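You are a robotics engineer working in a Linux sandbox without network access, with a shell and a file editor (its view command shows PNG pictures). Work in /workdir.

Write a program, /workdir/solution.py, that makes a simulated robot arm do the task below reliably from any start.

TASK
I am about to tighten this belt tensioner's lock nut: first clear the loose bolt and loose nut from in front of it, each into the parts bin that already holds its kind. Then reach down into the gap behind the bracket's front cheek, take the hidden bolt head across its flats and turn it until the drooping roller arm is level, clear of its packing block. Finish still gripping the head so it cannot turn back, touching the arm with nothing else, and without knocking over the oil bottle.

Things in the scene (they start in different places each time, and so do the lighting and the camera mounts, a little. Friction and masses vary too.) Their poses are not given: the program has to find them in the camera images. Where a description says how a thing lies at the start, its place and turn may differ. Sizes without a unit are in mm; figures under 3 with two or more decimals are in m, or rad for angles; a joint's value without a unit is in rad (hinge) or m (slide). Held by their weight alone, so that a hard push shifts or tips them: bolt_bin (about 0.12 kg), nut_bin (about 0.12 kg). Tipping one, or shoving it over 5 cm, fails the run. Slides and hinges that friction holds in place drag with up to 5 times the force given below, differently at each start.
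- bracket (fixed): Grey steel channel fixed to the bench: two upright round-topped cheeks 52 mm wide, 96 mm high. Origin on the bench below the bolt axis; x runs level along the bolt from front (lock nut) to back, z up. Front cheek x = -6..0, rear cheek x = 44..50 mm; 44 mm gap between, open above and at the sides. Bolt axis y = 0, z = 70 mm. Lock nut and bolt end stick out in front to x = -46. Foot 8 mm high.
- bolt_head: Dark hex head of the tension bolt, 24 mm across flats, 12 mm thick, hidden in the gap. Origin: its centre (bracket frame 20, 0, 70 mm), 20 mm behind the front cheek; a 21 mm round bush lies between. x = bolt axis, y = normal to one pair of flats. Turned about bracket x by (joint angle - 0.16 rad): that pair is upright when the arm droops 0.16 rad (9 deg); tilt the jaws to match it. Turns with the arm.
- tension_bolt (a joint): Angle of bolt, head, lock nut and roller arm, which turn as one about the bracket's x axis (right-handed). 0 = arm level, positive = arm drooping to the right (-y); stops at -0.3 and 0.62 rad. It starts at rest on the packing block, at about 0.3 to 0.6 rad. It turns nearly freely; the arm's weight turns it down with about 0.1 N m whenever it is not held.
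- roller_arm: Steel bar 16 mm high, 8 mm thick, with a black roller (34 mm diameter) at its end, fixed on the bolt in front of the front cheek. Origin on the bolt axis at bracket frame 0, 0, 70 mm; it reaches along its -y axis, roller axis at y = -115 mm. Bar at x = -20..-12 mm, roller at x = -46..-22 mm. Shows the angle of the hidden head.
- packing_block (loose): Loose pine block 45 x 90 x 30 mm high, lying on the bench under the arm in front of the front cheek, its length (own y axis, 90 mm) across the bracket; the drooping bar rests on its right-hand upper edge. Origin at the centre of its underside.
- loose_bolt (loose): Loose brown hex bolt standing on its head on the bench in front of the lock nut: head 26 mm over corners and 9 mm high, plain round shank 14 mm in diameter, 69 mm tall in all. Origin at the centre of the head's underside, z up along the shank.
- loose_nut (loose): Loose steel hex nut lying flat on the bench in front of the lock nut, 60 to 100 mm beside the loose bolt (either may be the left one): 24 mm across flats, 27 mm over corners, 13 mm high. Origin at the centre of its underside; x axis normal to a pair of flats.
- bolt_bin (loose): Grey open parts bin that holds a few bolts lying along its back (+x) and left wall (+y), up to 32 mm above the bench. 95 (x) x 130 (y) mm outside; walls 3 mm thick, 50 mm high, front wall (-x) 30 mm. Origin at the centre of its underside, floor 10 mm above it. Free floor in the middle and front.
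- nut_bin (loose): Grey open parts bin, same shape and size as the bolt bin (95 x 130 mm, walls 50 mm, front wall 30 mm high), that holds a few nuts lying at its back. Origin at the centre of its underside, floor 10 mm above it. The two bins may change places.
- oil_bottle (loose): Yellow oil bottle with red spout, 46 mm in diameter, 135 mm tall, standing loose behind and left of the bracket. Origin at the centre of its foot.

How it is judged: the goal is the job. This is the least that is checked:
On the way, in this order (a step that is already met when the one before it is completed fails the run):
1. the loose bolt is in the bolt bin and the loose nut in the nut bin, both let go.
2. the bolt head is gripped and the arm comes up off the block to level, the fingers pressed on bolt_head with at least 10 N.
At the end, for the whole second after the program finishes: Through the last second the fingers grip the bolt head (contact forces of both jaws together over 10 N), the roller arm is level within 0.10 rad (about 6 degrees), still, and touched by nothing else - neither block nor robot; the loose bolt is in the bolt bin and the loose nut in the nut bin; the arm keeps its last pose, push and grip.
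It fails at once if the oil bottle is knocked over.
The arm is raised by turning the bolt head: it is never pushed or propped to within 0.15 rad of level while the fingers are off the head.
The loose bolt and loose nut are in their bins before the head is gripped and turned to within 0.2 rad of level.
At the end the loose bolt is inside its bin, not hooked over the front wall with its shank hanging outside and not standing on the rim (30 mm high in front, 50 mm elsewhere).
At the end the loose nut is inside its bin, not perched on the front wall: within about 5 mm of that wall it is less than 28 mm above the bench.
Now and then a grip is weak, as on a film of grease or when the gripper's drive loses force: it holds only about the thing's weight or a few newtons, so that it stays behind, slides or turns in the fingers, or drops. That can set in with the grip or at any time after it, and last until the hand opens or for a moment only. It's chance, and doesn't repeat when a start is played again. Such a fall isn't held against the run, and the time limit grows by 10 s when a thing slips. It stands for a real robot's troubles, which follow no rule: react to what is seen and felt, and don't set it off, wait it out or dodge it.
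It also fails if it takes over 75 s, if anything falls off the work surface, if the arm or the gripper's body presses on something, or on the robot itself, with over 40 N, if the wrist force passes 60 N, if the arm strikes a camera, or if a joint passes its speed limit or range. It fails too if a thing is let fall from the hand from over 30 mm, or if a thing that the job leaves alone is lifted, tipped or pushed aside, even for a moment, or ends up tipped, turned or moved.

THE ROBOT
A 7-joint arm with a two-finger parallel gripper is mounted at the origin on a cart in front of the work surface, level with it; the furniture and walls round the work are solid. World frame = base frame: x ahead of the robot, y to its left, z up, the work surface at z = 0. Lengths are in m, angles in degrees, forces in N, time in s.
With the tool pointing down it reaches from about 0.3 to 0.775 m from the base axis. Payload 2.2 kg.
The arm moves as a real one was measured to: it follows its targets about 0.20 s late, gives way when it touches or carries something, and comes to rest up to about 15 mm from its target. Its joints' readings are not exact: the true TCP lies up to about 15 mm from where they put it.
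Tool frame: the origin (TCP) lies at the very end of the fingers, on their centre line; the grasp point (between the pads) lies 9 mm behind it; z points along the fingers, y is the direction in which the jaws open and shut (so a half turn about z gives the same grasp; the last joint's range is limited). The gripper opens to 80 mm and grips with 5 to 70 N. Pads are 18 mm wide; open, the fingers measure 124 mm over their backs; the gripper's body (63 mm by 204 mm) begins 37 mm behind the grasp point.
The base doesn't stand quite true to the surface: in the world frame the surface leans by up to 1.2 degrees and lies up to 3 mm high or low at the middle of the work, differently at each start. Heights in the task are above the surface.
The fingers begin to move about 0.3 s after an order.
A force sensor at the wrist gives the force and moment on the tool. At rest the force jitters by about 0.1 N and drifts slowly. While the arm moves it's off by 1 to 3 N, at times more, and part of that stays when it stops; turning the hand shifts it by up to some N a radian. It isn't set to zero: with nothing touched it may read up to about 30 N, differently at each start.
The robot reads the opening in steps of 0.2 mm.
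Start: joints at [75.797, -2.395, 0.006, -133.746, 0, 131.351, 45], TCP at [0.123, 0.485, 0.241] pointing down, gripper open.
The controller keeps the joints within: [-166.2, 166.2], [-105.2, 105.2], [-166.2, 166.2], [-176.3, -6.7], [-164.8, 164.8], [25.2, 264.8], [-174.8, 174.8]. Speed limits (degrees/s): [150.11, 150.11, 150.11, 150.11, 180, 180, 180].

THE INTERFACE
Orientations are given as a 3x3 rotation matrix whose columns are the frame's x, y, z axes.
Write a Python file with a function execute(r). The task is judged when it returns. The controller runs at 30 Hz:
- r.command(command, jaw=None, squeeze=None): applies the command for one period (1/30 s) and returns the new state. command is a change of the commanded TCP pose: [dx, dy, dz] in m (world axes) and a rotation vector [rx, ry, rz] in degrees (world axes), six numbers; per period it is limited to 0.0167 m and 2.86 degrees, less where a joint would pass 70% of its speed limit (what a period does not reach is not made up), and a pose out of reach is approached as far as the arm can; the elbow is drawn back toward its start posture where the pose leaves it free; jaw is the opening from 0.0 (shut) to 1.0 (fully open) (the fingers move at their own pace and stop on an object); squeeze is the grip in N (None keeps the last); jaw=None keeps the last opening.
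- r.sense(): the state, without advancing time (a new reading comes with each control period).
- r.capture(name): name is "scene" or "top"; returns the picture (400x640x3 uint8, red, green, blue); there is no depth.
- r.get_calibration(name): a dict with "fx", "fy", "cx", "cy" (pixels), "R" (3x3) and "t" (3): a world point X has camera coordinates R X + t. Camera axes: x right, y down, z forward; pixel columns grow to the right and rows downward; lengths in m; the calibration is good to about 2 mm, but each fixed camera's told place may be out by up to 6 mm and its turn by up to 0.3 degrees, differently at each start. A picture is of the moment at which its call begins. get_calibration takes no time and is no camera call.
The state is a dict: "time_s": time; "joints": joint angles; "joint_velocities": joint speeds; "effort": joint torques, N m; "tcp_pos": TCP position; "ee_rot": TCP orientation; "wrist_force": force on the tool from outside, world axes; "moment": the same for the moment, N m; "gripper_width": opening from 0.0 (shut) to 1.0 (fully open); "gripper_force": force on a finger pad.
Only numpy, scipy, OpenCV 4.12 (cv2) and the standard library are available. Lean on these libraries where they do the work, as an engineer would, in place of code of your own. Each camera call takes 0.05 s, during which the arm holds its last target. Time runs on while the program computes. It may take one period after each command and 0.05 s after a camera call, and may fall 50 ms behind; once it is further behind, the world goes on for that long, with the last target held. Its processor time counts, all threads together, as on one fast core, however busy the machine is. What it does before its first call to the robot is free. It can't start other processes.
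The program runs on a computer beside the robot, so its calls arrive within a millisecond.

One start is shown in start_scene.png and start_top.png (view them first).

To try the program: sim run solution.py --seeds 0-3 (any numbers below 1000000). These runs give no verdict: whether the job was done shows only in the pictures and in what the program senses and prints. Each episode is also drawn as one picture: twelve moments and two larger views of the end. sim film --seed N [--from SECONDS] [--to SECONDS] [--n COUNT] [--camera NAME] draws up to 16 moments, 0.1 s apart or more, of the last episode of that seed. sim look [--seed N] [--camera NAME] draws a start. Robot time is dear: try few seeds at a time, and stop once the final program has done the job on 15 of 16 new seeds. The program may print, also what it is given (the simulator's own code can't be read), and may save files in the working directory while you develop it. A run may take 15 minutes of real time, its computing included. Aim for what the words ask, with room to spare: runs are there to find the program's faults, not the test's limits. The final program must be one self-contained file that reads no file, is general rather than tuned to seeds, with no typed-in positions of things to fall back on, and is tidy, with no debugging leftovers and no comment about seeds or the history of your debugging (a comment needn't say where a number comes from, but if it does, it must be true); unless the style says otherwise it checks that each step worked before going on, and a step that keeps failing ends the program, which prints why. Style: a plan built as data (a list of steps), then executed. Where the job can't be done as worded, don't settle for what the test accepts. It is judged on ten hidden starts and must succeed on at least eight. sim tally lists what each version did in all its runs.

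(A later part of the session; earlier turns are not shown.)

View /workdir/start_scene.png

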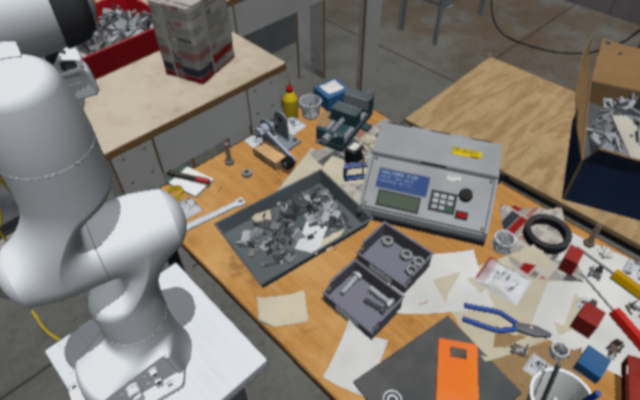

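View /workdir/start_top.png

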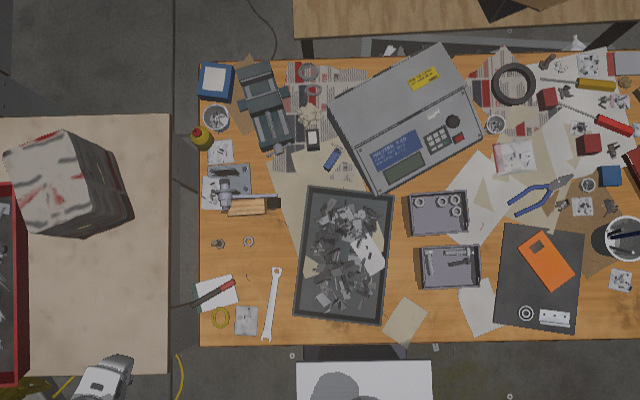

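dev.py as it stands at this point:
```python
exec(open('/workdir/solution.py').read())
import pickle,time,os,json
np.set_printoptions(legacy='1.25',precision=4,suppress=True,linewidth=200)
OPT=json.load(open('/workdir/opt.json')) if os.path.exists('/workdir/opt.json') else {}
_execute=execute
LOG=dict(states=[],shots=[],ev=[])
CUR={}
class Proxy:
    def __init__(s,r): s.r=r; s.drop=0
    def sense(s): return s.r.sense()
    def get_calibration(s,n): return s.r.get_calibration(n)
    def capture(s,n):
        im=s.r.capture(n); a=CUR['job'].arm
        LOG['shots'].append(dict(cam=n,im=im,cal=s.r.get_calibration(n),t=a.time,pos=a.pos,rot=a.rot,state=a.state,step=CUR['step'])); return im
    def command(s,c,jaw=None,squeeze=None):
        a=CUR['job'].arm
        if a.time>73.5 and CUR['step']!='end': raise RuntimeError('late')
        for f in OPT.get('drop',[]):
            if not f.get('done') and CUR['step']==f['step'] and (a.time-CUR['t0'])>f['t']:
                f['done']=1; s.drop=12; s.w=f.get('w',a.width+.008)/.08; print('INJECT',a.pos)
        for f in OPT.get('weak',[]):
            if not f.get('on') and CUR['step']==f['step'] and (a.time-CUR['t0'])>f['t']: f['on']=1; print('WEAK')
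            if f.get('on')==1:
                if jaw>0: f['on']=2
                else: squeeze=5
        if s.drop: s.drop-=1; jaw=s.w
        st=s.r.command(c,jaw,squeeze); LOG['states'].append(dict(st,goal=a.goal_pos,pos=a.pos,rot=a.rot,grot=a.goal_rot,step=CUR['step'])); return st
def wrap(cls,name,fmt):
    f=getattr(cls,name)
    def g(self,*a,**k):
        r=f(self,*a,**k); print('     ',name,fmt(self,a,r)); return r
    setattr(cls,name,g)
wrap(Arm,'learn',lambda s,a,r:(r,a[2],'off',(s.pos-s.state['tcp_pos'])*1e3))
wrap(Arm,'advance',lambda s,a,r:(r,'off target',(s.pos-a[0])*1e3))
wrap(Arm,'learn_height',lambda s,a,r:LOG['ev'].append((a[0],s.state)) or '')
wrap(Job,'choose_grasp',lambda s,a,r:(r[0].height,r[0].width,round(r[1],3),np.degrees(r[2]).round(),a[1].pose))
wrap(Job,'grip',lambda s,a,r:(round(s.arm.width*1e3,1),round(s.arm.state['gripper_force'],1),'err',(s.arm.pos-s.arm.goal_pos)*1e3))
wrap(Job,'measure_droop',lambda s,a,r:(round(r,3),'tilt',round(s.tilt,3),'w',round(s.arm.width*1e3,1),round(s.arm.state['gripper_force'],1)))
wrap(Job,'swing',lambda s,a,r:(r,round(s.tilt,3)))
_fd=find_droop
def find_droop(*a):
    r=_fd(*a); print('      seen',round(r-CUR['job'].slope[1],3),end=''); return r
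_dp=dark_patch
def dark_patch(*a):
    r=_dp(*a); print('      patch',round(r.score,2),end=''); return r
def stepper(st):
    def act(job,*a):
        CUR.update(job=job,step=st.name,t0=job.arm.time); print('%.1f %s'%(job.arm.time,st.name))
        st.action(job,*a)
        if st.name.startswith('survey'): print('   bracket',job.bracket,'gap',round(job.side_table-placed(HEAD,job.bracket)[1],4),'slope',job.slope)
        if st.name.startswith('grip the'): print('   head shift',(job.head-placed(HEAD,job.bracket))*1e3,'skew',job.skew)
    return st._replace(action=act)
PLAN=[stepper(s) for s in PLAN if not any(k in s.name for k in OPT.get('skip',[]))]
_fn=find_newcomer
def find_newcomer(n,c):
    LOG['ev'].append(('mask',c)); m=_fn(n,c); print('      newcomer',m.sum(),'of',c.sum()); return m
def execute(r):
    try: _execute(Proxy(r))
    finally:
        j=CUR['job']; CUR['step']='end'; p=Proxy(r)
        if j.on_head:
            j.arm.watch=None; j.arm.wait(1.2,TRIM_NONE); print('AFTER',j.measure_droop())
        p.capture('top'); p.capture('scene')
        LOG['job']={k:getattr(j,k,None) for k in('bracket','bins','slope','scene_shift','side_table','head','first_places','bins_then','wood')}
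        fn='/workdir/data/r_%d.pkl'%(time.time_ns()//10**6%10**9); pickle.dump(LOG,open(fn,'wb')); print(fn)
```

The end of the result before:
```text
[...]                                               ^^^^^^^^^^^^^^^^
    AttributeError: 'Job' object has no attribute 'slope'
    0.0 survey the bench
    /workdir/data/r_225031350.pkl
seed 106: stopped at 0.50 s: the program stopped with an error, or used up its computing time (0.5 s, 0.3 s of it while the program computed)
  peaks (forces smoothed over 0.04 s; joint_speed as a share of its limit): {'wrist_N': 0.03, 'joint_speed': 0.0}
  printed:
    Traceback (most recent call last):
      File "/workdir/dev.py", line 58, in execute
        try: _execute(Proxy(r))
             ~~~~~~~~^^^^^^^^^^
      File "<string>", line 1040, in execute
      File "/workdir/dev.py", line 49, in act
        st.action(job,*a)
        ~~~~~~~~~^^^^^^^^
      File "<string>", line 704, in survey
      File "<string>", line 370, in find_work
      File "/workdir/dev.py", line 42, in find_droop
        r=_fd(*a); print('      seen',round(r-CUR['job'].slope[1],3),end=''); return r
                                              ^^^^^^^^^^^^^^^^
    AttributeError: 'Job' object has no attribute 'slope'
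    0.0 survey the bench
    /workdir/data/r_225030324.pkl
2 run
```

```bash
cd /workdir && sed -i "s/round(r-CUR\['job'\].slope\[1\],3)/round(r-getattr(CUR['job'],'slope',(0,0))[1],3)/" dev.py; sim run dev.py --seeds 105-106 2>&1 | cut -c1-200
```

```text
seed 105: ran (45.54 s, 1.18 s of it while the program computed)
  peaks (forces smoothed over 0.04 s; joint_speed as a share of its limit): {'wrist_N': 10.65, 'joint_speed': 0.54}
  printed:
    0.0 survey the bench
          seen 0.36   bracket [ 0.5567  0.3294 -0.0033  0.005   0.36  ] gap 0.1014 slope [0.0002 0.001 ]
    0.0 sight the hand
          patch 0.81      learn (True, array([-4.625, -3.125]), 'off', array([-3.9891,  7.5232, -2.943 ]))
          patch 0.66      learn (True, array([0.  , 2.25]), 'off', array([-4.9801,  7.5368, -8.5393]))
    4.0 pick up the bolt
          choose_grasp (0.048, 0.014, 0.034, 0.0, array([ 0.4277,  0.2821, -0.0033,  0.    ]))
          advance (False, 'off target', array([ 0.2366, -0.1556, -0.9629]))
          grip (13.2, 30.0, 'err', array([0.6462, 0.2465, 0.0152]))
    8.5 put the bolt in its bin
          patch 0.82      learn (True, array([-0.25 ,  1.625]), 'off', array([-2.4971, 14.2036, -5.5323]))
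          advance (True, 'off target', array([ 2.2269, -1.1849, -1.3891]))
    15.0 check the bolt
          newcomer 122 of 122
    17.2 pick up the nut
          choose_grasp (0.0, 0.024, 0.044, 100.0, array([ 0.4267,  0.3666, -0.0033, -0.2949]))
          advance (True, 'off target', array([-0.1576,  0.2332,  4.7711]))
          learn (True, array([-0.0048]), 'off', array([ -4.9324,   5.5781, -12.2271]))
          learn_height 
          grip (25.3, 30.0, 'err', array([0.6866, 1.8047, 0.8264]))
    23.9 put the nut in its bin
          patch 0.8      learn (True, array([ 0.5  , -0.375]), 'off', array([ -1.08  ,  14.3952, -10.5533]))
          advance (True, 'off target', array([ 1.2025, -0.696 ,  4.3766]))
    30.5 check the nut
          newcomer 119 of 122
    32.8 hover over the head
          patch 0.7      learn (True, array([-0.375, -0.625]), 'off', array([-3.5654, 11.2693, -9.8805]))
    36.5 reach into the gap
          advance (False, 'off target', array([ 0.0971,  0.4211, -1.2357]))
    38.8 grip the head
          grip (24.3, 57.6, 'err', array([ 1.9179, -2.6182, -2.1437]))
       head shift [ 2.0144 -2.1882 -3.376 ] skew 0.16723713377353877
    39.5 turn the arm level
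          swing (True, 0.008)
          seen 0.049      measure_droop (0.024, 'tilt', 0.008, 'w', 24.1, 57.5)
    42.2 check the hold
          seen 0.049      measure_droop (0.023, 'tilt', 0.008, 'w', 24.1, 57.5)
    Holding the arm +1.3 degrees from level.
    The side table is close: the jaws sit 10 degrees askew on the flats.
    Done.
          seen 0.049      measure_droop (0.023, 'tilt', 0.008, 'w', 24.1, 57.5)
    AFTER 0.022722170412596367
    /workdir/data/r_225209321.pkl
seed 106: ran (44.23 s, 0.36 s of it while the program computed)
  peaks (forces smoothed over 0.04 s; joint_speed as a share of its limit): {'wrist_N': 9.36, 'joint_speed': 0.5}
  printed:
    0.0 survey the bench
          seen 0.375   bracket [0.5752 0.2561 0.0134 0.0303 0.375 ] gap 0.1554 slope [0.0023 0.0073]
    0.0 sight the hand
          patch 0.83      learn (True, array([2.875, 0.75 ]), 'off', array([-10.0069,  -2.5711,  -8.1973]))
          patch 0.81      learn (True, array([ 0.125, -2.875]), 'off', array([-8.9861, -2.7806, -1.091 ]))
    3.3 pick up the bolt
          choose_grasp (0.048, 0.014, 0.034, 0.0, array([0.445 , 0.2057, 0.0134, 0.    ]))
          advance (False, 'off target', array([ 0.2156, -0.0253, -1.3213]))
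          grip (13.0, 30.0, 'err', array([ 0.409 ,  0.5455, -0.0226]))
    7.7 put the bolt in its bin
          patch 0.85      learn (True, array([-1.875, -0.125]), 'off', array([-3.713 ,  4.634 , -5.9966]))
          advance (True, 'off target', array([-0.0046, -0.1265, -6.8415]))
    14.3 check the bolt
          newcomer 116 of 116
    16.5 pick up the nut
          choose_grasp (0.0, 0.024, 0.044, -10.0, array([0.4407, 0.29  , 0.0134, 0.3376]))
          advance (True, 'off target', array([ 0.1425,  0.3001, -8.94  ]))
          learn (True, array([0.0089]), 'off', array([-8.6394, -2.8706,  5.4485]))
          learn_height 
          grip (23.5, 30.0, 'err', array([1.705 , 1.3683, 1.1228]))
    22.3 put the nut in its bin
          patch 0.83      learn (True, array([-0.625, -0.125]), 'off', array([-5.3265,  5.5114,  1.5361]))
          advance (True, 'off target', array([ 1.6864, -1.082 , -5.5077]))
    29.4 check the nut
          newcomer 139 of 205
    31.4 hover over the head
          patch 0.68      learn (True, array([1.25 , 2.125]), 'off', array([-9.7015,  3.1198,  3.4958]))
    35.2 reach into the gap
          advance (False, 'off target', array([ 0.0986,  0.3095, -1.288 ]))
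    37.4 grip the head
          grip (23.5, 60.0, 'err', array([0.9302, 2.7451, 0.0682]))
       head shift [ 1.0261  3.0149 -1.2285] skew 0.0
    38.1 turn the arm level
          swing (True, -0.153)
          seen -0.007      measure_droop (-0.004, 'tilt', -0.153, 'w', 23.5, 60.0)
    40.9 check the hold
          seen -0.007      measure_droop (-0.005, 'tilt', -0.153, 'w', 23.5, 60.0)
    Holding the arm -0.3 degrees from level.
    Done.
          seen -0.007      measure_droop (-0.006, 'tilt', -0.153, 'w', 23.5, 60.0)
    AFTER -0.005928825632022547
    /workdir/data/r_225167629.pkl
seed 105 drawn, picture: /workdir/pics/film_102_105.png
seed 106 drawn, picture: /workdir/pics/film_102_106.png
2 run
```

```bash
cd /workdir && sim run solution.py --seeds 110-113 2>&1 | cut -c1-200
```

```text
seed 110: ran (45.25 s, 1.13 s of it while the program computed)
  peaks (forces smoothed over 0.04 s; joint_speed as a share of its limit): {'wrist_N': 11.97, 'joint_speed': 0.6}
  printed:
    Holding the arm -0.4 degrees from level.
    The side table is close: the jaws sit 1 degrees askew on the flats.
    Done.
seed 111: ran (42.77 s, 0.38 s of it while the program computed)
  peaks (forces smoothed over 0.04 s; joint_speed as a share of its limit): {'wrist_N': 8.88, 'joint_speed': 0.47}
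  printed:
    Holding the arm +0.1 degrees from level.
    Done.
seed 112: ran (43.13 s, 0.52 s of it while the program computed)
  peaks (forces smoothed over 0.04 s; joint_speed as a share of its limit): {'wrist_N': 8.92, 'joint_speed': 0.64}
  printed:
    Holding the arm -0.6 degrees from level.
    Done.
seed 113: ran (43.56 s, 0.44 s of it while the program computed)
  peaks (forces smoothed over 0.04 s; joint_speed as a share of its limit): {'wrist_N': 11.03, 'joint_speed': 0.54}
  printed:
    Holding the arm +0.2 degrees from level.
    Done.
seed 110 drawn, picture: /workdir/pics/film_106_110.png
seed 111 drawn, picture: /workdir/pics/film_106_111.png
seed 112 drawn, picture: /workdir/pics/film_106_112.png
seed 113 drawn, picture: /workdir/pics/film_106_113.png
4 run
```

```bash
cd /workdir && sim run solution.py --seeds 114-117 2>&1 | cut -c1-200
```

```text
seed 114: ran (43.63 s, 1.02 s of it while the program computed)
  peaks (forces smoothed over 0.04 s; joint_speed as a share of its limit): {'wrist_N': 10.61, 'joint_speed': 0.52}
  printed:
    Holding the arm -0.9 degrees from level.
    Done.
seed 115: ran (44.14 s, 0.79 s of it while the program computed)
  peaks (forces smoothed over 0.04 s; joint_speed as a share of its limit): {'wrist_N': 9.57, 'joint_speed': 0.61}
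  printed:
    Holding the arm +0.3 degrees from level.
    The side table is close: the jaws sit 5 degrees askew on the flats.
    Done.
seed 116: ran (43.99 s, 0.88 s of it while the program computed)
  peaks (forces smoothed over 0.04 s; joint_speed as a share of its limit): {'wrist_N': 11.96, 'joint_speed': 0.58}
  printed:
    Holding the arm -0.1 degrees from level.
    Done.
seed 117: ran (43.48 s, 0.62 s of it while the program computed)
  peaks (forces smoothed over 0.04 s; joint_speed as a share of its limit): {'wrist_N': 9.48, 'joint_speed': 0.61}
  printed:
    Holding the arm +0.0 degrees from level.
    Done.
seed 114 drawn, picture: /workdir/pics/film_110_114.png
seed 115 drawn, picture: /workdir/pics/film_110_115.png
seed 116 drawn, picture: /workdir/pics/film_110_116.png
seed 117 drawn, picture: /workdir/pics/film_110_117.png
4 run
```

```bash
cd /workdir && sim run solution.py --seeds 118-121 2>&1 | cut -c1-200
```

```text
seed 118: ran (55.48 s, 1.48 s of it while the program computed)
  peaks (forces smoothed over 0.04 s; joint_speed as a share of its limit): {'wrist_N': 9.34, 'joint_speed': 0.48}
  printed:
    9.8 s: 'pick up the bolt' failed: the bolt slipped out of the fingers
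    Holding the arm +0.6 degrees from level.
    Done.
seed 119: ran (54.18 s, 1.01 s of it while the program computed)
  peaks (forces smoothed over 0.04 s; joint_speed as a share of its limit): {'wrist_N': 9.39, 'joint_speed': 0.59}
  printed:
    22.0 s: 'pick up the nut' failed: the nut slipped out of the fingers
    Holding the arm +0.7 degrees from level.
    Done.
seed 120: ran (43.68 s, 0.76 s of it while the program computed)
  peaks (forces smoothed over 0.04 s; joint_speed as a share of its limit): {'wrist_N': 10.02, 'joint_speed': 0.51}
  printed:
    Holding the arm -0.5 degrees from level.
    Done.
seed 121: ran (44.5 s, 0.92 s of it while the program computed)
  peaks (forces smoothed over 0.04 s; joint_speed as a share of its limit): {'wrist_N': 9.25, 'joint_speed': 0.64}
  printed:
    Holding the arm -0.8 degrees from level.
    The side table is close: the jaws sit 1 degrees askew on the flats.
    Done.
seed 118 drawn, picture: /workdir/pics/film_114_118.png
seed 119 drawn, picture: /workdir/pics/film_114_119.png
seed 120 drawn, picture: /workdir/pics/film_114_120.png
seed 121 drawn, picture: /workdir/pics/film_114_121.png
4 run
```

```bash
cd /workdir && sim run solution.py --seeds 122-125 2>&1 | cut -c1-200
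```

View /workdir/pics/film_114_118.png

View /workdir/pics/film_114_119.png

```text
seed 122: ran (43.57 s, 0.72 s of it while the program computed)
  peaks (forces smoothed over 0.04 s; joint_speed as a share of its limit): {'wrist_N': 9.37, 'joint_speed': 0.62}
  printed:
    Holding the arm -0.5 degrees from level.
    The side table is close: the jaws sit 7 degrees askew on the flats.
    Done.
seed 123: ran (43.35 s, 0.5 s of it while the program computed)
  peaks (forces smoothed over 0.04 s; joint_speed as a share of its limit): {'wrist_N': 10.68, 'joint_speed': 0.61}
  printed:
    Holding the arm -0.9 degrees from level.
    Done.
seed 124: ran (44.16 s, 0.61 s of it while the program computed)
  peaks (forces smoothed over 0.04 s; joint_speed as a share of its limit): {'wrist_N': 10.82, 'joint_speed': 0.59}
  printed:
    Holding the arm -0.0 degrees from level.
    Done.
seed 125: ran (43.85 s, 0.67 s of it while the program computed)
  peaks (forces smoothed over 0.04 s; joint_speed as a share of its limit): {'wrist_N': 9.56, 'joint_speed': 0.62}
  printed:
    Holding the arm +0.6 degrees from level.
    The side table is close: the jaws sit 7 degrees askew on the flats.
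    Done.
seed 122 drawn, picture: /workdir/pics/film_118_122.png
seed 123 drawn, picture: /workdir/pics/film_118_123.png
seed 124 drawn, picture: /workdir/pics/film_118_124.png
seed 125 drawn, picture: /workdir/pics/film_118_125.png
4 run
```

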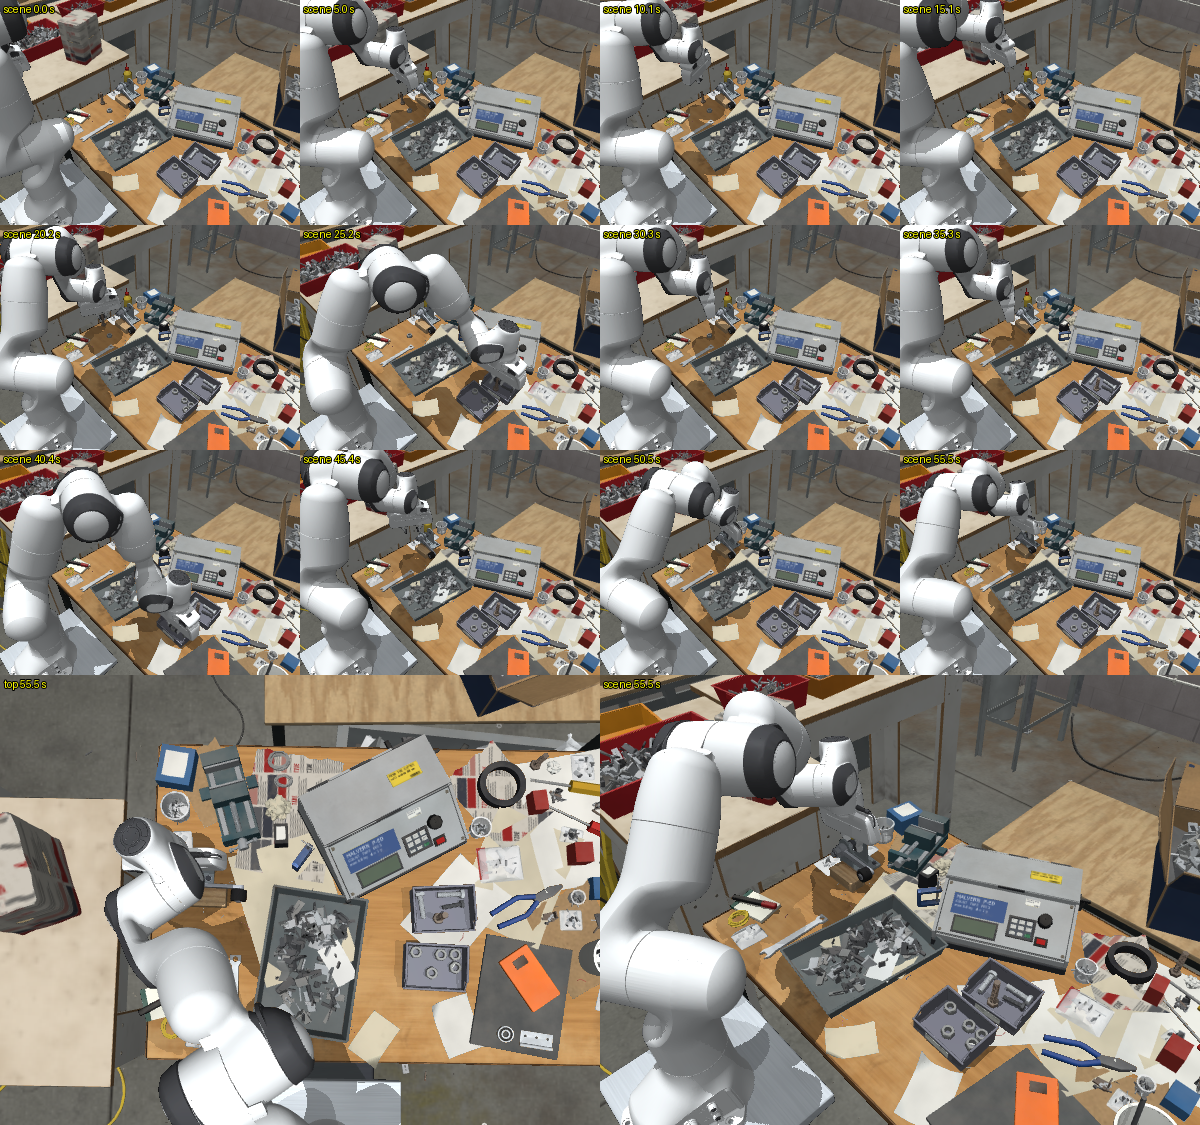

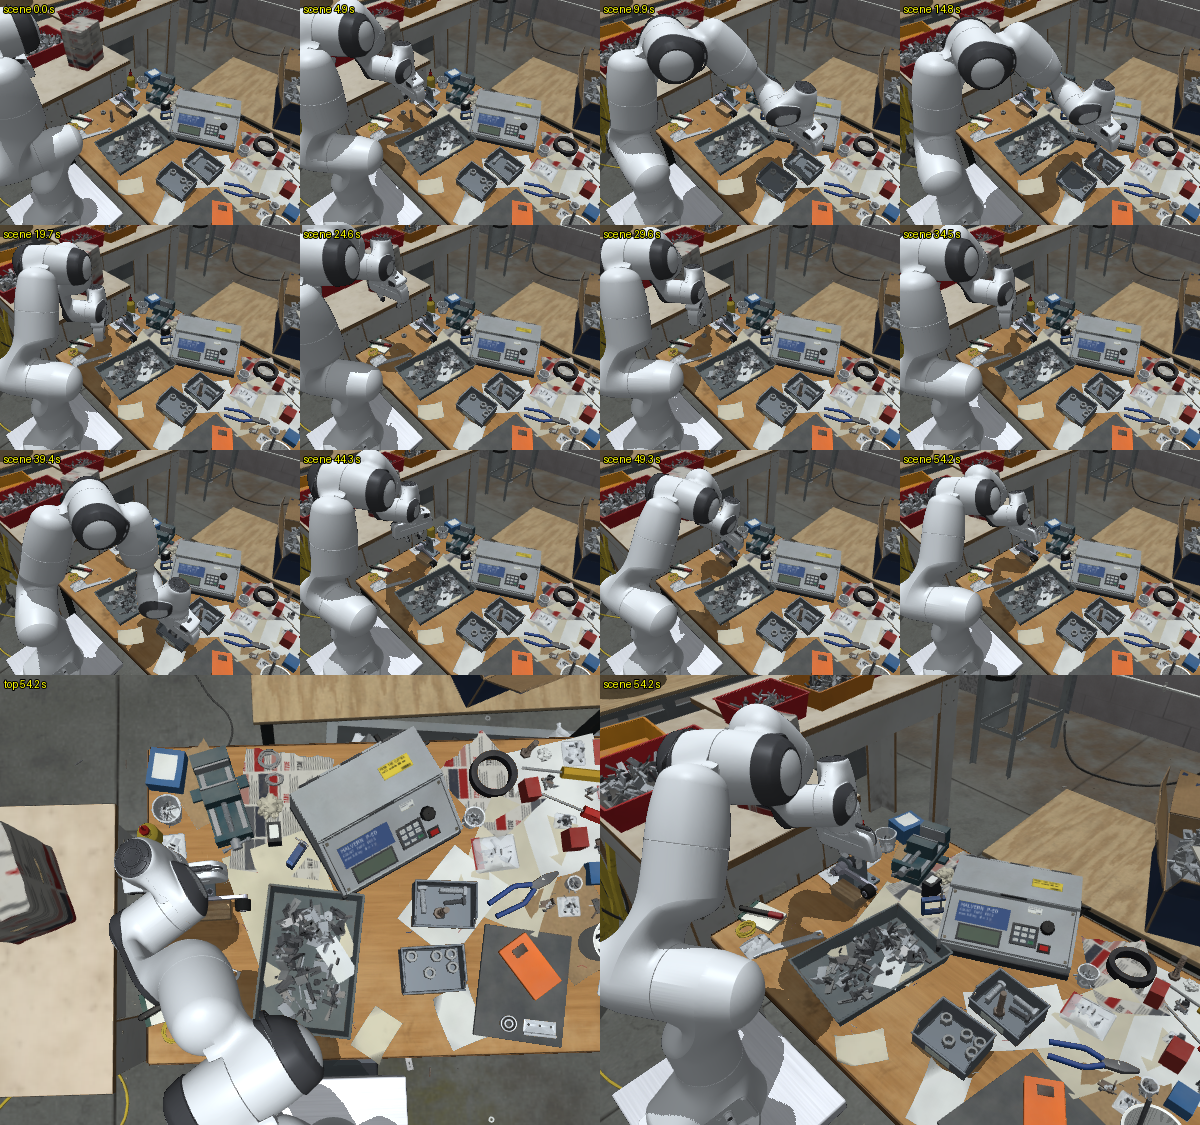

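```bash
cd /workdir && python3 - <<'E'
import cv2,numpy as np,glob
T=[]
for s in range(110,126):
    im=cv2.imread(sorted(glob.glob(f'pics/film_*_{s}.png'))[-1])[-450:]
    T.append(cv2.resize(im[90:410,760:1080],None,fx=1.4,fy=1.4,interpolation=cv2.INTER_CUBIC))
cv2.imwrite('m.png',np.vstack([np.hstack(T[i:i+4]) for i in range(0,16,4)]))
E
sim tally | tail -6; python3 -m pyflakes solution.py 2>&1 | head; grep -n -i "seed\|debug\|open(" solution.py; wc -l solution.py
```

View /workdir/m.png

```text
version 11, dev.py: 3 runs, on seeds 4-5,7; peak wrist force 13 N, highest fall 94 mm, largest shift of a thing to be left alone 0 mm
version 12, dev.py: 3 runs, on seeds 4-5,7; peak wrist force 14 N, highest fall 96 mm, largest shift of a thing to be left alone 0 mm
version 13, dev.py: 7 runs, on seeds 18-19,102,105-106; peak wrist force 12 N, highest fall 0 mm, largest shift of a thing to be left alone 23 mm
version 14, solution.py: 8 runs, on seeds 100-107; peak wrist force 12 N, highest fall 0 mm, largest shift of a thing to be left alone 17 mm
version 15, dev.py: 2 runs, on seeds 105-106; peak wrist force 11 N, highest fall 0 mm, largest shift of a thing to be left alone 0 mm
version 16, solution.py as it stands: 16 runs, on seeds 110-125; peak wrist force 12 N, highest fall 0 mm, largest shift of a thing to be left alone 0 mm
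1050 solution.py
```

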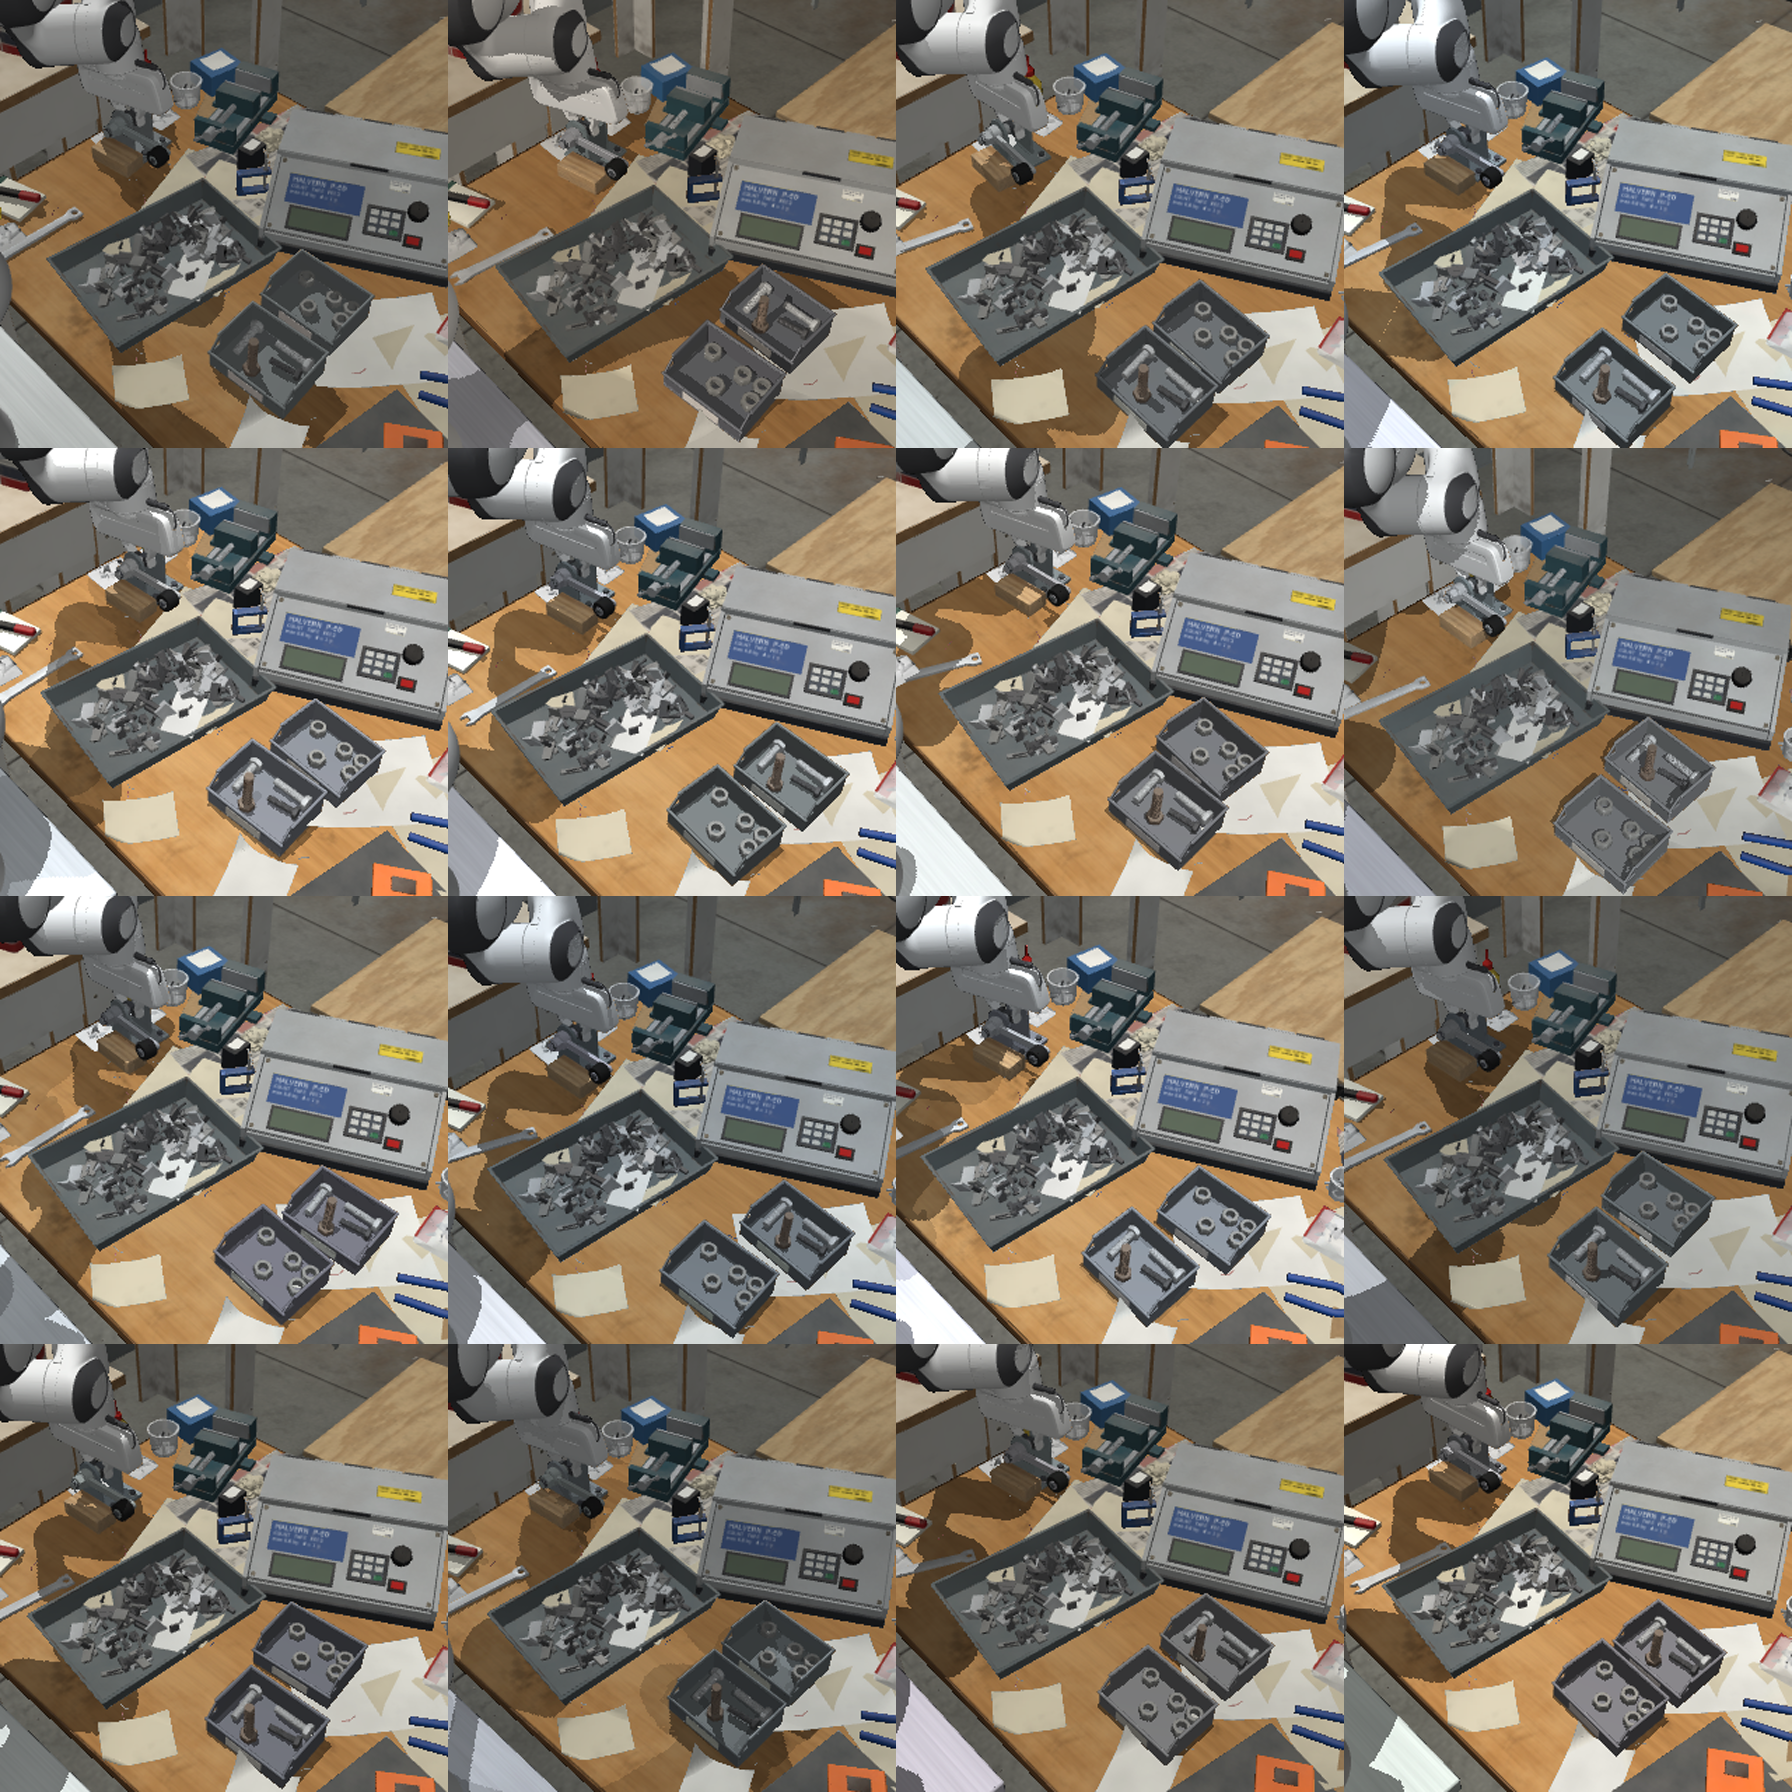

